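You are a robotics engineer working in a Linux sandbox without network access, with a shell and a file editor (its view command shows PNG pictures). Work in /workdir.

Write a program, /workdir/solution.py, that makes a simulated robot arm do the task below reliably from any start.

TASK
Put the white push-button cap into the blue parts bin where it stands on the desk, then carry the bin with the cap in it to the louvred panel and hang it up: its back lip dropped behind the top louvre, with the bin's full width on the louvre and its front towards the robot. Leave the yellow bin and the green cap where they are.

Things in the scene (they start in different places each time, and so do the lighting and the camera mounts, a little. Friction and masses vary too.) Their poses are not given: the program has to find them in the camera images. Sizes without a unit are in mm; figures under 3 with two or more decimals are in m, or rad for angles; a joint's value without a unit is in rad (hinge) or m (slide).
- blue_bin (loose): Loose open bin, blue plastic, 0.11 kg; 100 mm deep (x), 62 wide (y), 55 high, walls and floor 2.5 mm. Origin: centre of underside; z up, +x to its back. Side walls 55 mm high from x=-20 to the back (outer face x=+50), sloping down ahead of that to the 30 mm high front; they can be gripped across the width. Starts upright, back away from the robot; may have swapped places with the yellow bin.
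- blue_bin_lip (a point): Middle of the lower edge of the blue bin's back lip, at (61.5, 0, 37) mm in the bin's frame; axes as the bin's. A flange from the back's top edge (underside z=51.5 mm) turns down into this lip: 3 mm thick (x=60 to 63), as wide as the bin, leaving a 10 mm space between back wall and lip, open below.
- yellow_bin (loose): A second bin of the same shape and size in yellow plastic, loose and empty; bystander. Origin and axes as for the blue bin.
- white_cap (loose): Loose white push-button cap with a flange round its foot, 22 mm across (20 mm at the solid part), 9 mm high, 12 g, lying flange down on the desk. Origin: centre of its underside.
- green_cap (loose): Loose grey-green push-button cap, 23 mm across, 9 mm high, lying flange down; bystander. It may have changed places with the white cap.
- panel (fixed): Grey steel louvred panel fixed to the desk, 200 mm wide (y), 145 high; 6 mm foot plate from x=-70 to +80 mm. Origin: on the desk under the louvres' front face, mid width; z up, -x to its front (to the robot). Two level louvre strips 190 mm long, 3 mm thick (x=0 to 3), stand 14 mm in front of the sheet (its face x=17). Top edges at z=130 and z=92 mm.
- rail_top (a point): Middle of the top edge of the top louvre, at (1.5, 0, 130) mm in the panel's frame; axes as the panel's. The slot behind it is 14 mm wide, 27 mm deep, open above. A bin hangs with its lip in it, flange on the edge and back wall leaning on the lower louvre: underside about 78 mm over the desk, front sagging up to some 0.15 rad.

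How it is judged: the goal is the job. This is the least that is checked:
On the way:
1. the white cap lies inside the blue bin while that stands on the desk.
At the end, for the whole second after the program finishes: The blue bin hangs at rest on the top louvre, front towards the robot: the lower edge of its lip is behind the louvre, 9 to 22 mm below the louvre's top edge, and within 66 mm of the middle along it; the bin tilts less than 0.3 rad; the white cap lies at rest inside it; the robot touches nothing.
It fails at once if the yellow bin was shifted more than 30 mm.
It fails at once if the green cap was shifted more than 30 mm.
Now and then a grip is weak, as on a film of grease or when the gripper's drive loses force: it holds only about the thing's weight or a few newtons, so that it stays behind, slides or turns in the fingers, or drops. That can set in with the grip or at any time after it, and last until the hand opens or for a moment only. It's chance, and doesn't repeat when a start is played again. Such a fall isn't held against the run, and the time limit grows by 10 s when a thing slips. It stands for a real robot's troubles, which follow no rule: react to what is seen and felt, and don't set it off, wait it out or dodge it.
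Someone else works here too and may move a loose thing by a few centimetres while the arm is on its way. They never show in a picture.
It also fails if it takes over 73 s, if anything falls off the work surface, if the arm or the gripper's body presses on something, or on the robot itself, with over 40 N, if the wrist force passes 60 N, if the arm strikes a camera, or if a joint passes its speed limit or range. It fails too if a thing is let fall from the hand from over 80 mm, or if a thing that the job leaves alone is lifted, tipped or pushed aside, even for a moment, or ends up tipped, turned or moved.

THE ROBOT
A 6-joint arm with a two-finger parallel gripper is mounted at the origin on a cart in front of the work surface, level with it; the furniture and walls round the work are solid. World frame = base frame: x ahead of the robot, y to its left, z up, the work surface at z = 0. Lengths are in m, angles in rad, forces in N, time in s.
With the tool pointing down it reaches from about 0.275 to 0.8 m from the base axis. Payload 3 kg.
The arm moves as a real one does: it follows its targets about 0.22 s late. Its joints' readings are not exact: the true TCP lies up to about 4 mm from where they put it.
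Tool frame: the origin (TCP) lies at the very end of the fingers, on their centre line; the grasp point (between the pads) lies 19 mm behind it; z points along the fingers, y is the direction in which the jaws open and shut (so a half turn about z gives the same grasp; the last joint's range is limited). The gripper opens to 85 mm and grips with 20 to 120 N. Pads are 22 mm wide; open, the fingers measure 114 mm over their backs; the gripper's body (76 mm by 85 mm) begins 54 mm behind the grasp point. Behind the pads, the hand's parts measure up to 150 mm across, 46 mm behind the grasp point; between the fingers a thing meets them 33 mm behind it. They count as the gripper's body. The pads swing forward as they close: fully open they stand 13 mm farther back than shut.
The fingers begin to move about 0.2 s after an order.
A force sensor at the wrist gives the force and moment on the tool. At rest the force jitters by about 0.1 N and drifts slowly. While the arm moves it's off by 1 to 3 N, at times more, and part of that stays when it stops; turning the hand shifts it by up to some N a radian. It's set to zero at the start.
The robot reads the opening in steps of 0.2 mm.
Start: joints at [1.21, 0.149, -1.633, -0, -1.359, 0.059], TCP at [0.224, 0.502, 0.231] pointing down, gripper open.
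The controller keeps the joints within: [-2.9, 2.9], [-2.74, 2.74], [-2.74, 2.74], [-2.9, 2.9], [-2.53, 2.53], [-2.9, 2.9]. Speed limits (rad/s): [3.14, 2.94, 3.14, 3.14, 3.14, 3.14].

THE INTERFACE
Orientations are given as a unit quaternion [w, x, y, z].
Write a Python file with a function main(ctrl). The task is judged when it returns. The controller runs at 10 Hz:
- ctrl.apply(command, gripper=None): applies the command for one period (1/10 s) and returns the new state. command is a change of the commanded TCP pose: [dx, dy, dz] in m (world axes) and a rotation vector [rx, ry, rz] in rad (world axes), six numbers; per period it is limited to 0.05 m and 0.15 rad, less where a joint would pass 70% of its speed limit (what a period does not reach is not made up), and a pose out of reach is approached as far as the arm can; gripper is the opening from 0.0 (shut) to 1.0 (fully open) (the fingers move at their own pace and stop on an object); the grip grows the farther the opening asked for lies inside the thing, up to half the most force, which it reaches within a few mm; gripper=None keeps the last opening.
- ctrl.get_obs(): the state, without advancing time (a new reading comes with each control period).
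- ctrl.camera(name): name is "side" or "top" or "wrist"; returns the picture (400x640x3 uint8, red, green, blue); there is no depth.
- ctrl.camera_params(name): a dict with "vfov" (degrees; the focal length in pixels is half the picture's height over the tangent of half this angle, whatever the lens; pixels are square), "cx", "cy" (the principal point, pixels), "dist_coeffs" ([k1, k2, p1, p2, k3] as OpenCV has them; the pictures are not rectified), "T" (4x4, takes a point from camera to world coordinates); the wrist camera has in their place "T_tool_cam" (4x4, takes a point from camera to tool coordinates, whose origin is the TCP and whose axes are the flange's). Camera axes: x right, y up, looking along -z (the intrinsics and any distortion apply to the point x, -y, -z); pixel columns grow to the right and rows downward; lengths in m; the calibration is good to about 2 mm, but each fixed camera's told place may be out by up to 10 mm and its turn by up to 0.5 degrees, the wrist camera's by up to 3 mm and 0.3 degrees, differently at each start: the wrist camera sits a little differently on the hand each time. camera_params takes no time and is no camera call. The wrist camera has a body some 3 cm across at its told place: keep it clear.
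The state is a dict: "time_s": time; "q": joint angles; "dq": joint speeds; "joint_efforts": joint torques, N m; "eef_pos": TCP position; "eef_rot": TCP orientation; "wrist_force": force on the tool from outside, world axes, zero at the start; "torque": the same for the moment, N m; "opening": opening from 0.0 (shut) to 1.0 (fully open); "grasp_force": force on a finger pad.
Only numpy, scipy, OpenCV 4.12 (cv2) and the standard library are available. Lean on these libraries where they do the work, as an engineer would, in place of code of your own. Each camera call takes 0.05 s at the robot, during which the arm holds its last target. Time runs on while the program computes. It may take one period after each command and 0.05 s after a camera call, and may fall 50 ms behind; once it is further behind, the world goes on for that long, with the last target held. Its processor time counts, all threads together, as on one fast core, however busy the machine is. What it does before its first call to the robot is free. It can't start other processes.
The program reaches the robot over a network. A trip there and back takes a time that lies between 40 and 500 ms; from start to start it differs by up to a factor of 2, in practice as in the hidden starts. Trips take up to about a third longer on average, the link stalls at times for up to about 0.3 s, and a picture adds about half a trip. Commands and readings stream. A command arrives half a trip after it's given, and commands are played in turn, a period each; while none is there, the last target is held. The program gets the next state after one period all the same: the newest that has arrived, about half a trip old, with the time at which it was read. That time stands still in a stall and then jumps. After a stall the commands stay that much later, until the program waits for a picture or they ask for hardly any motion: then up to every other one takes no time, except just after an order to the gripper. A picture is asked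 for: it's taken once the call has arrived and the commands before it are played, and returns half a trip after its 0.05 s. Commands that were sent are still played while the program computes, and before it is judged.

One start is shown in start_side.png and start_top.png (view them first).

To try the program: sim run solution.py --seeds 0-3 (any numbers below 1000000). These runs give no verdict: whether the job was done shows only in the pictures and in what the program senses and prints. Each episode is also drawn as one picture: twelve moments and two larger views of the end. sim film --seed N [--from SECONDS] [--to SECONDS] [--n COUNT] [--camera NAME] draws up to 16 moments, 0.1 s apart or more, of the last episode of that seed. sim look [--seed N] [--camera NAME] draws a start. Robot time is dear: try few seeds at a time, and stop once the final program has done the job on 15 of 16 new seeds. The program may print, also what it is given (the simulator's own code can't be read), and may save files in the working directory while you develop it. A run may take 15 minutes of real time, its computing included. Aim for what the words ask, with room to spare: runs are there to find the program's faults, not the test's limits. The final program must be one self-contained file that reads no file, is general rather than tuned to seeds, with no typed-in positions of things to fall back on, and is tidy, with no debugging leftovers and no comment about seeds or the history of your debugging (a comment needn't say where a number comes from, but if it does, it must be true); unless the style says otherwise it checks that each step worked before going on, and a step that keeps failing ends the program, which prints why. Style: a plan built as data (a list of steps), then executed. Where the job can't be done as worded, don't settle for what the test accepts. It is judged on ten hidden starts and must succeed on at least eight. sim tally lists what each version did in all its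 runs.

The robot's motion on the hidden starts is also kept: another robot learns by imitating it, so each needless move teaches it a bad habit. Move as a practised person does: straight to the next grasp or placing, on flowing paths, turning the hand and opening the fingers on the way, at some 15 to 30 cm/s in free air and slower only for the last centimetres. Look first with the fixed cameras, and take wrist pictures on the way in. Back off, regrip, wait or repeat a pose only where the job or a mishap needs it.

```bash
cd /workdir; ls -la; sim --help; nproc; python3 -V
```

View /workdir/start_side.png

View /workdir/start_top.png

```text
total 680
drwxr-xr-x  3 agent agent   4096 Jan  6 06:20 .
drwxr-xr-x 23 root  root    4096 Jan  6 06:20 ..
drwxr-xr-x  2 agent agent   4096 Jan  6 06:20 pics
-rw-r--r--  1 agent agent 433443 Jan  1  1970 start_side.png
-rw-r--r--  1 agent agent 246107 Jan  1  1970 start_top.png
usage: sim [-h] {run,look,film,tally} ...

positional arguments:
  {run,look,film,tally}

options:
  -h, --help            show this help message and exit
4
Python 3.13.15
```

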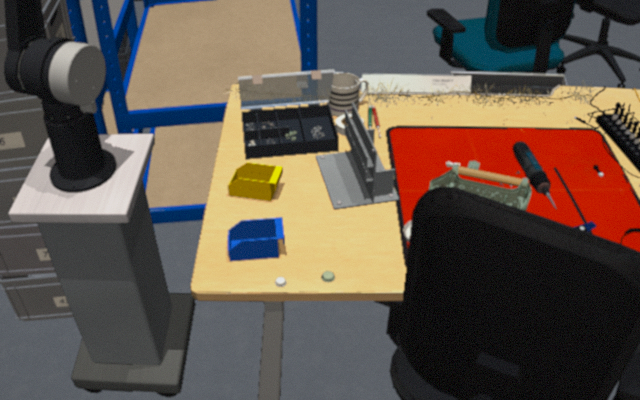

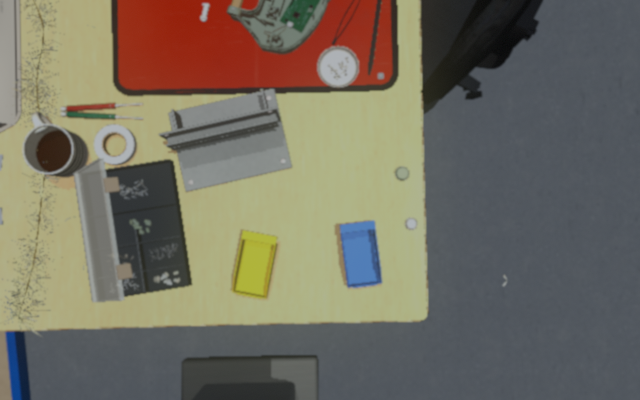

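```bash
cd /workdir; for c in run look film tally; do sim $c --help; done; ls pics; python3 -c "import scipy,cv2,numpy;print(scipy.__version__,numpy.__version__)"; pip list 2>/dev/null
```

```text
usage: sim run [-h] [--seeds SEEDS] [--film] program

positional arguments:
  program

options:
  -h, --help     show this help message and exit
  --seeds SEEDS
  --film
usage: sim look [-h] [--seed SEED] [--camera CAMERA]

options:
  -h, --help       show this help message and exit
  --seed SEED
  --camera CAMERA
usage: sim film [-h] [--seed SEED] [--from START] [--to STOP] [--n N]
                [--camera CAMERA]

options:
  -h, --help       show this help message and exit
  --seed SEED
  --from START
  --to STOP
  --n N
  --camera CAMERA
usage: sim tally [-h] [program]

positional arguments:
  program

options:
  -h, --help  show this help message and exit
1.16.1 2.3.5
```

```bash
cd /workdir; mkdir -p d; cat > probe.py <<'E'
import numpy as np, cv2, pickle, os, time
def main(ctrl):
    o=ctrl.get_obs()
    D={'obs':o}
    for n in ('top','side','wrist'):
        D[n]=ctrl.camera(n); D[n+'_p']=ctrl.camera_params(n)
        print(n, ctrl.get_obs()['time_s'])
    k=len([f for f in os.listdir('d') if f.startswith('p')])
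    pickle.dump(D,open('d/p%d_%d.pkl'%(k,os.getpid()),'wb'))
    if k==0: print({k:v for k,v in D.items() if k not in ('top','side','wrist')})
E
time sim run probe.py --seeds 0-0; ls d pics
```

```bash
cd /workdir; time sim look --seed 1 --camera top; sim look --seed 1;  ls pics
```

```text
seed 0: ran (2.22 s)
  peaks (forces smoothed over 0.04 s; joint_speed as a share of its limit): {'wrist_N': 0.02, 'joint_speed': 0.0}
  printed:
    top 0.1917
    side 0.5333
    wrist 0.825
    {'obs': {'time_s': 0.0, 'q': array([ 1.20988366e+00,  1.49598928e-01, -1.63351295e+00,  8.54435737e-05,
           -1.35950009e+00,  5.88573368e-02]), 'dq': array([ 9.66325316e-04, -5.57804682e-04, -1.96091930e-03, -9.98183082e-04,
           -1.64739271e-03, -1.51401175e-05]), 'joint_efforts': array([ 2.45546337e-02, -3.46651704e+01,  2.53666524e+01, -7.16999837e-01,
           -6.71561670e-03,  1.20210157e-02]), 'eef_pos': array([0.22405201, 0.50203873, 0.23076899]), 'eef_rot': array([ 2.68417953e-04,  8.38917895e-01,  5.44257756e-01, -4.35255197e-04]), 'wrist_force': array([0., 0., 0.]), 'torque': array([-6.11647058e-05, -8.60606952e-04,  5.20590095e-04]), 'grasp_force': 0.0, 'opening': 0.9997189695550351}, 'top_p': {'vfov': 29.057781440629267, 'cx': 317.04689636453827, 'cy': 195.7663545684432, 'dist_coeffs': array([0.10392806, 0.        , 0.        , 0.        , 0.        ]), 'T': array([[-1.56173387e-04,  9.98270369e-01, -5.87898490e-02,
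             4.89559241e-01],
           [-9.99999299e-01, -8.68803243e-05,  1.18121112e-03,
            -1.83972056e-01],
           [ 1.17406038e-03,  5.87899922e-02,  9.98269682e-01,
             1.41554356e+00],
           [ 0.00000000e+00,  0.00000000e+00,  0.00000000e+00,
             1.00000000e+00]])}, 'side_p': {'vfov': 34.38675282262226, 'cx': 315.39925563586564, 'cy': 193.28646924413053, 'dist_coeffs': array([-0.26374001,  0.        ,  0.        ,  0.        ,  0.        ]), 'T': array([[ 0.99973263,  0.01016373,  0.02076944,  0.57013828],
           [ 0.00962852,  0.63365774, -0.77355359, -1.22128967],
           [-0.02102291,  0.77354674,  0.63339046,  0.92966407],
           [ 0.        ,  0.        ,  0.        ,  1.        ]])}, 'wrist_p': {'vfov': 71.69222869510659, 'cx': 324.3966123317345, 'cy': 199.1035313531762, 'dist_coeffs': array([-0.0401666,  0.       ,  0.       ,  0.       ,  0.       ]), 'T_tool_cam': array([[-7.63384946e-04,  9.48748323e-01,  3.16031702e-01,
             8.03422823e-02],
           [ 9.99999530e-01,  9.13094536e-04, -3.25639238e-04,
            -2.20022151e-02],
           [-5.97516501e-04,  3.16031305e-01, -9.48748574e-01,
            -1.43184069e-01],
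           [ 0.00000000e+00,  0.00000000e+00,  0.00000000e+00,
             1.00000000e+00]])}}
1 run
d:
p0_926.pkl

pics:

real	0m16.776s
user	0m0.049s
sys	0m0.016s
```

```text
picture: /workdir/pics/look_1.png
picture: /workdir/pics/look_2.png
look_1.png
look_2.png

real	0m11.979s
user	0m0.043s
sys	0m0.023s
```

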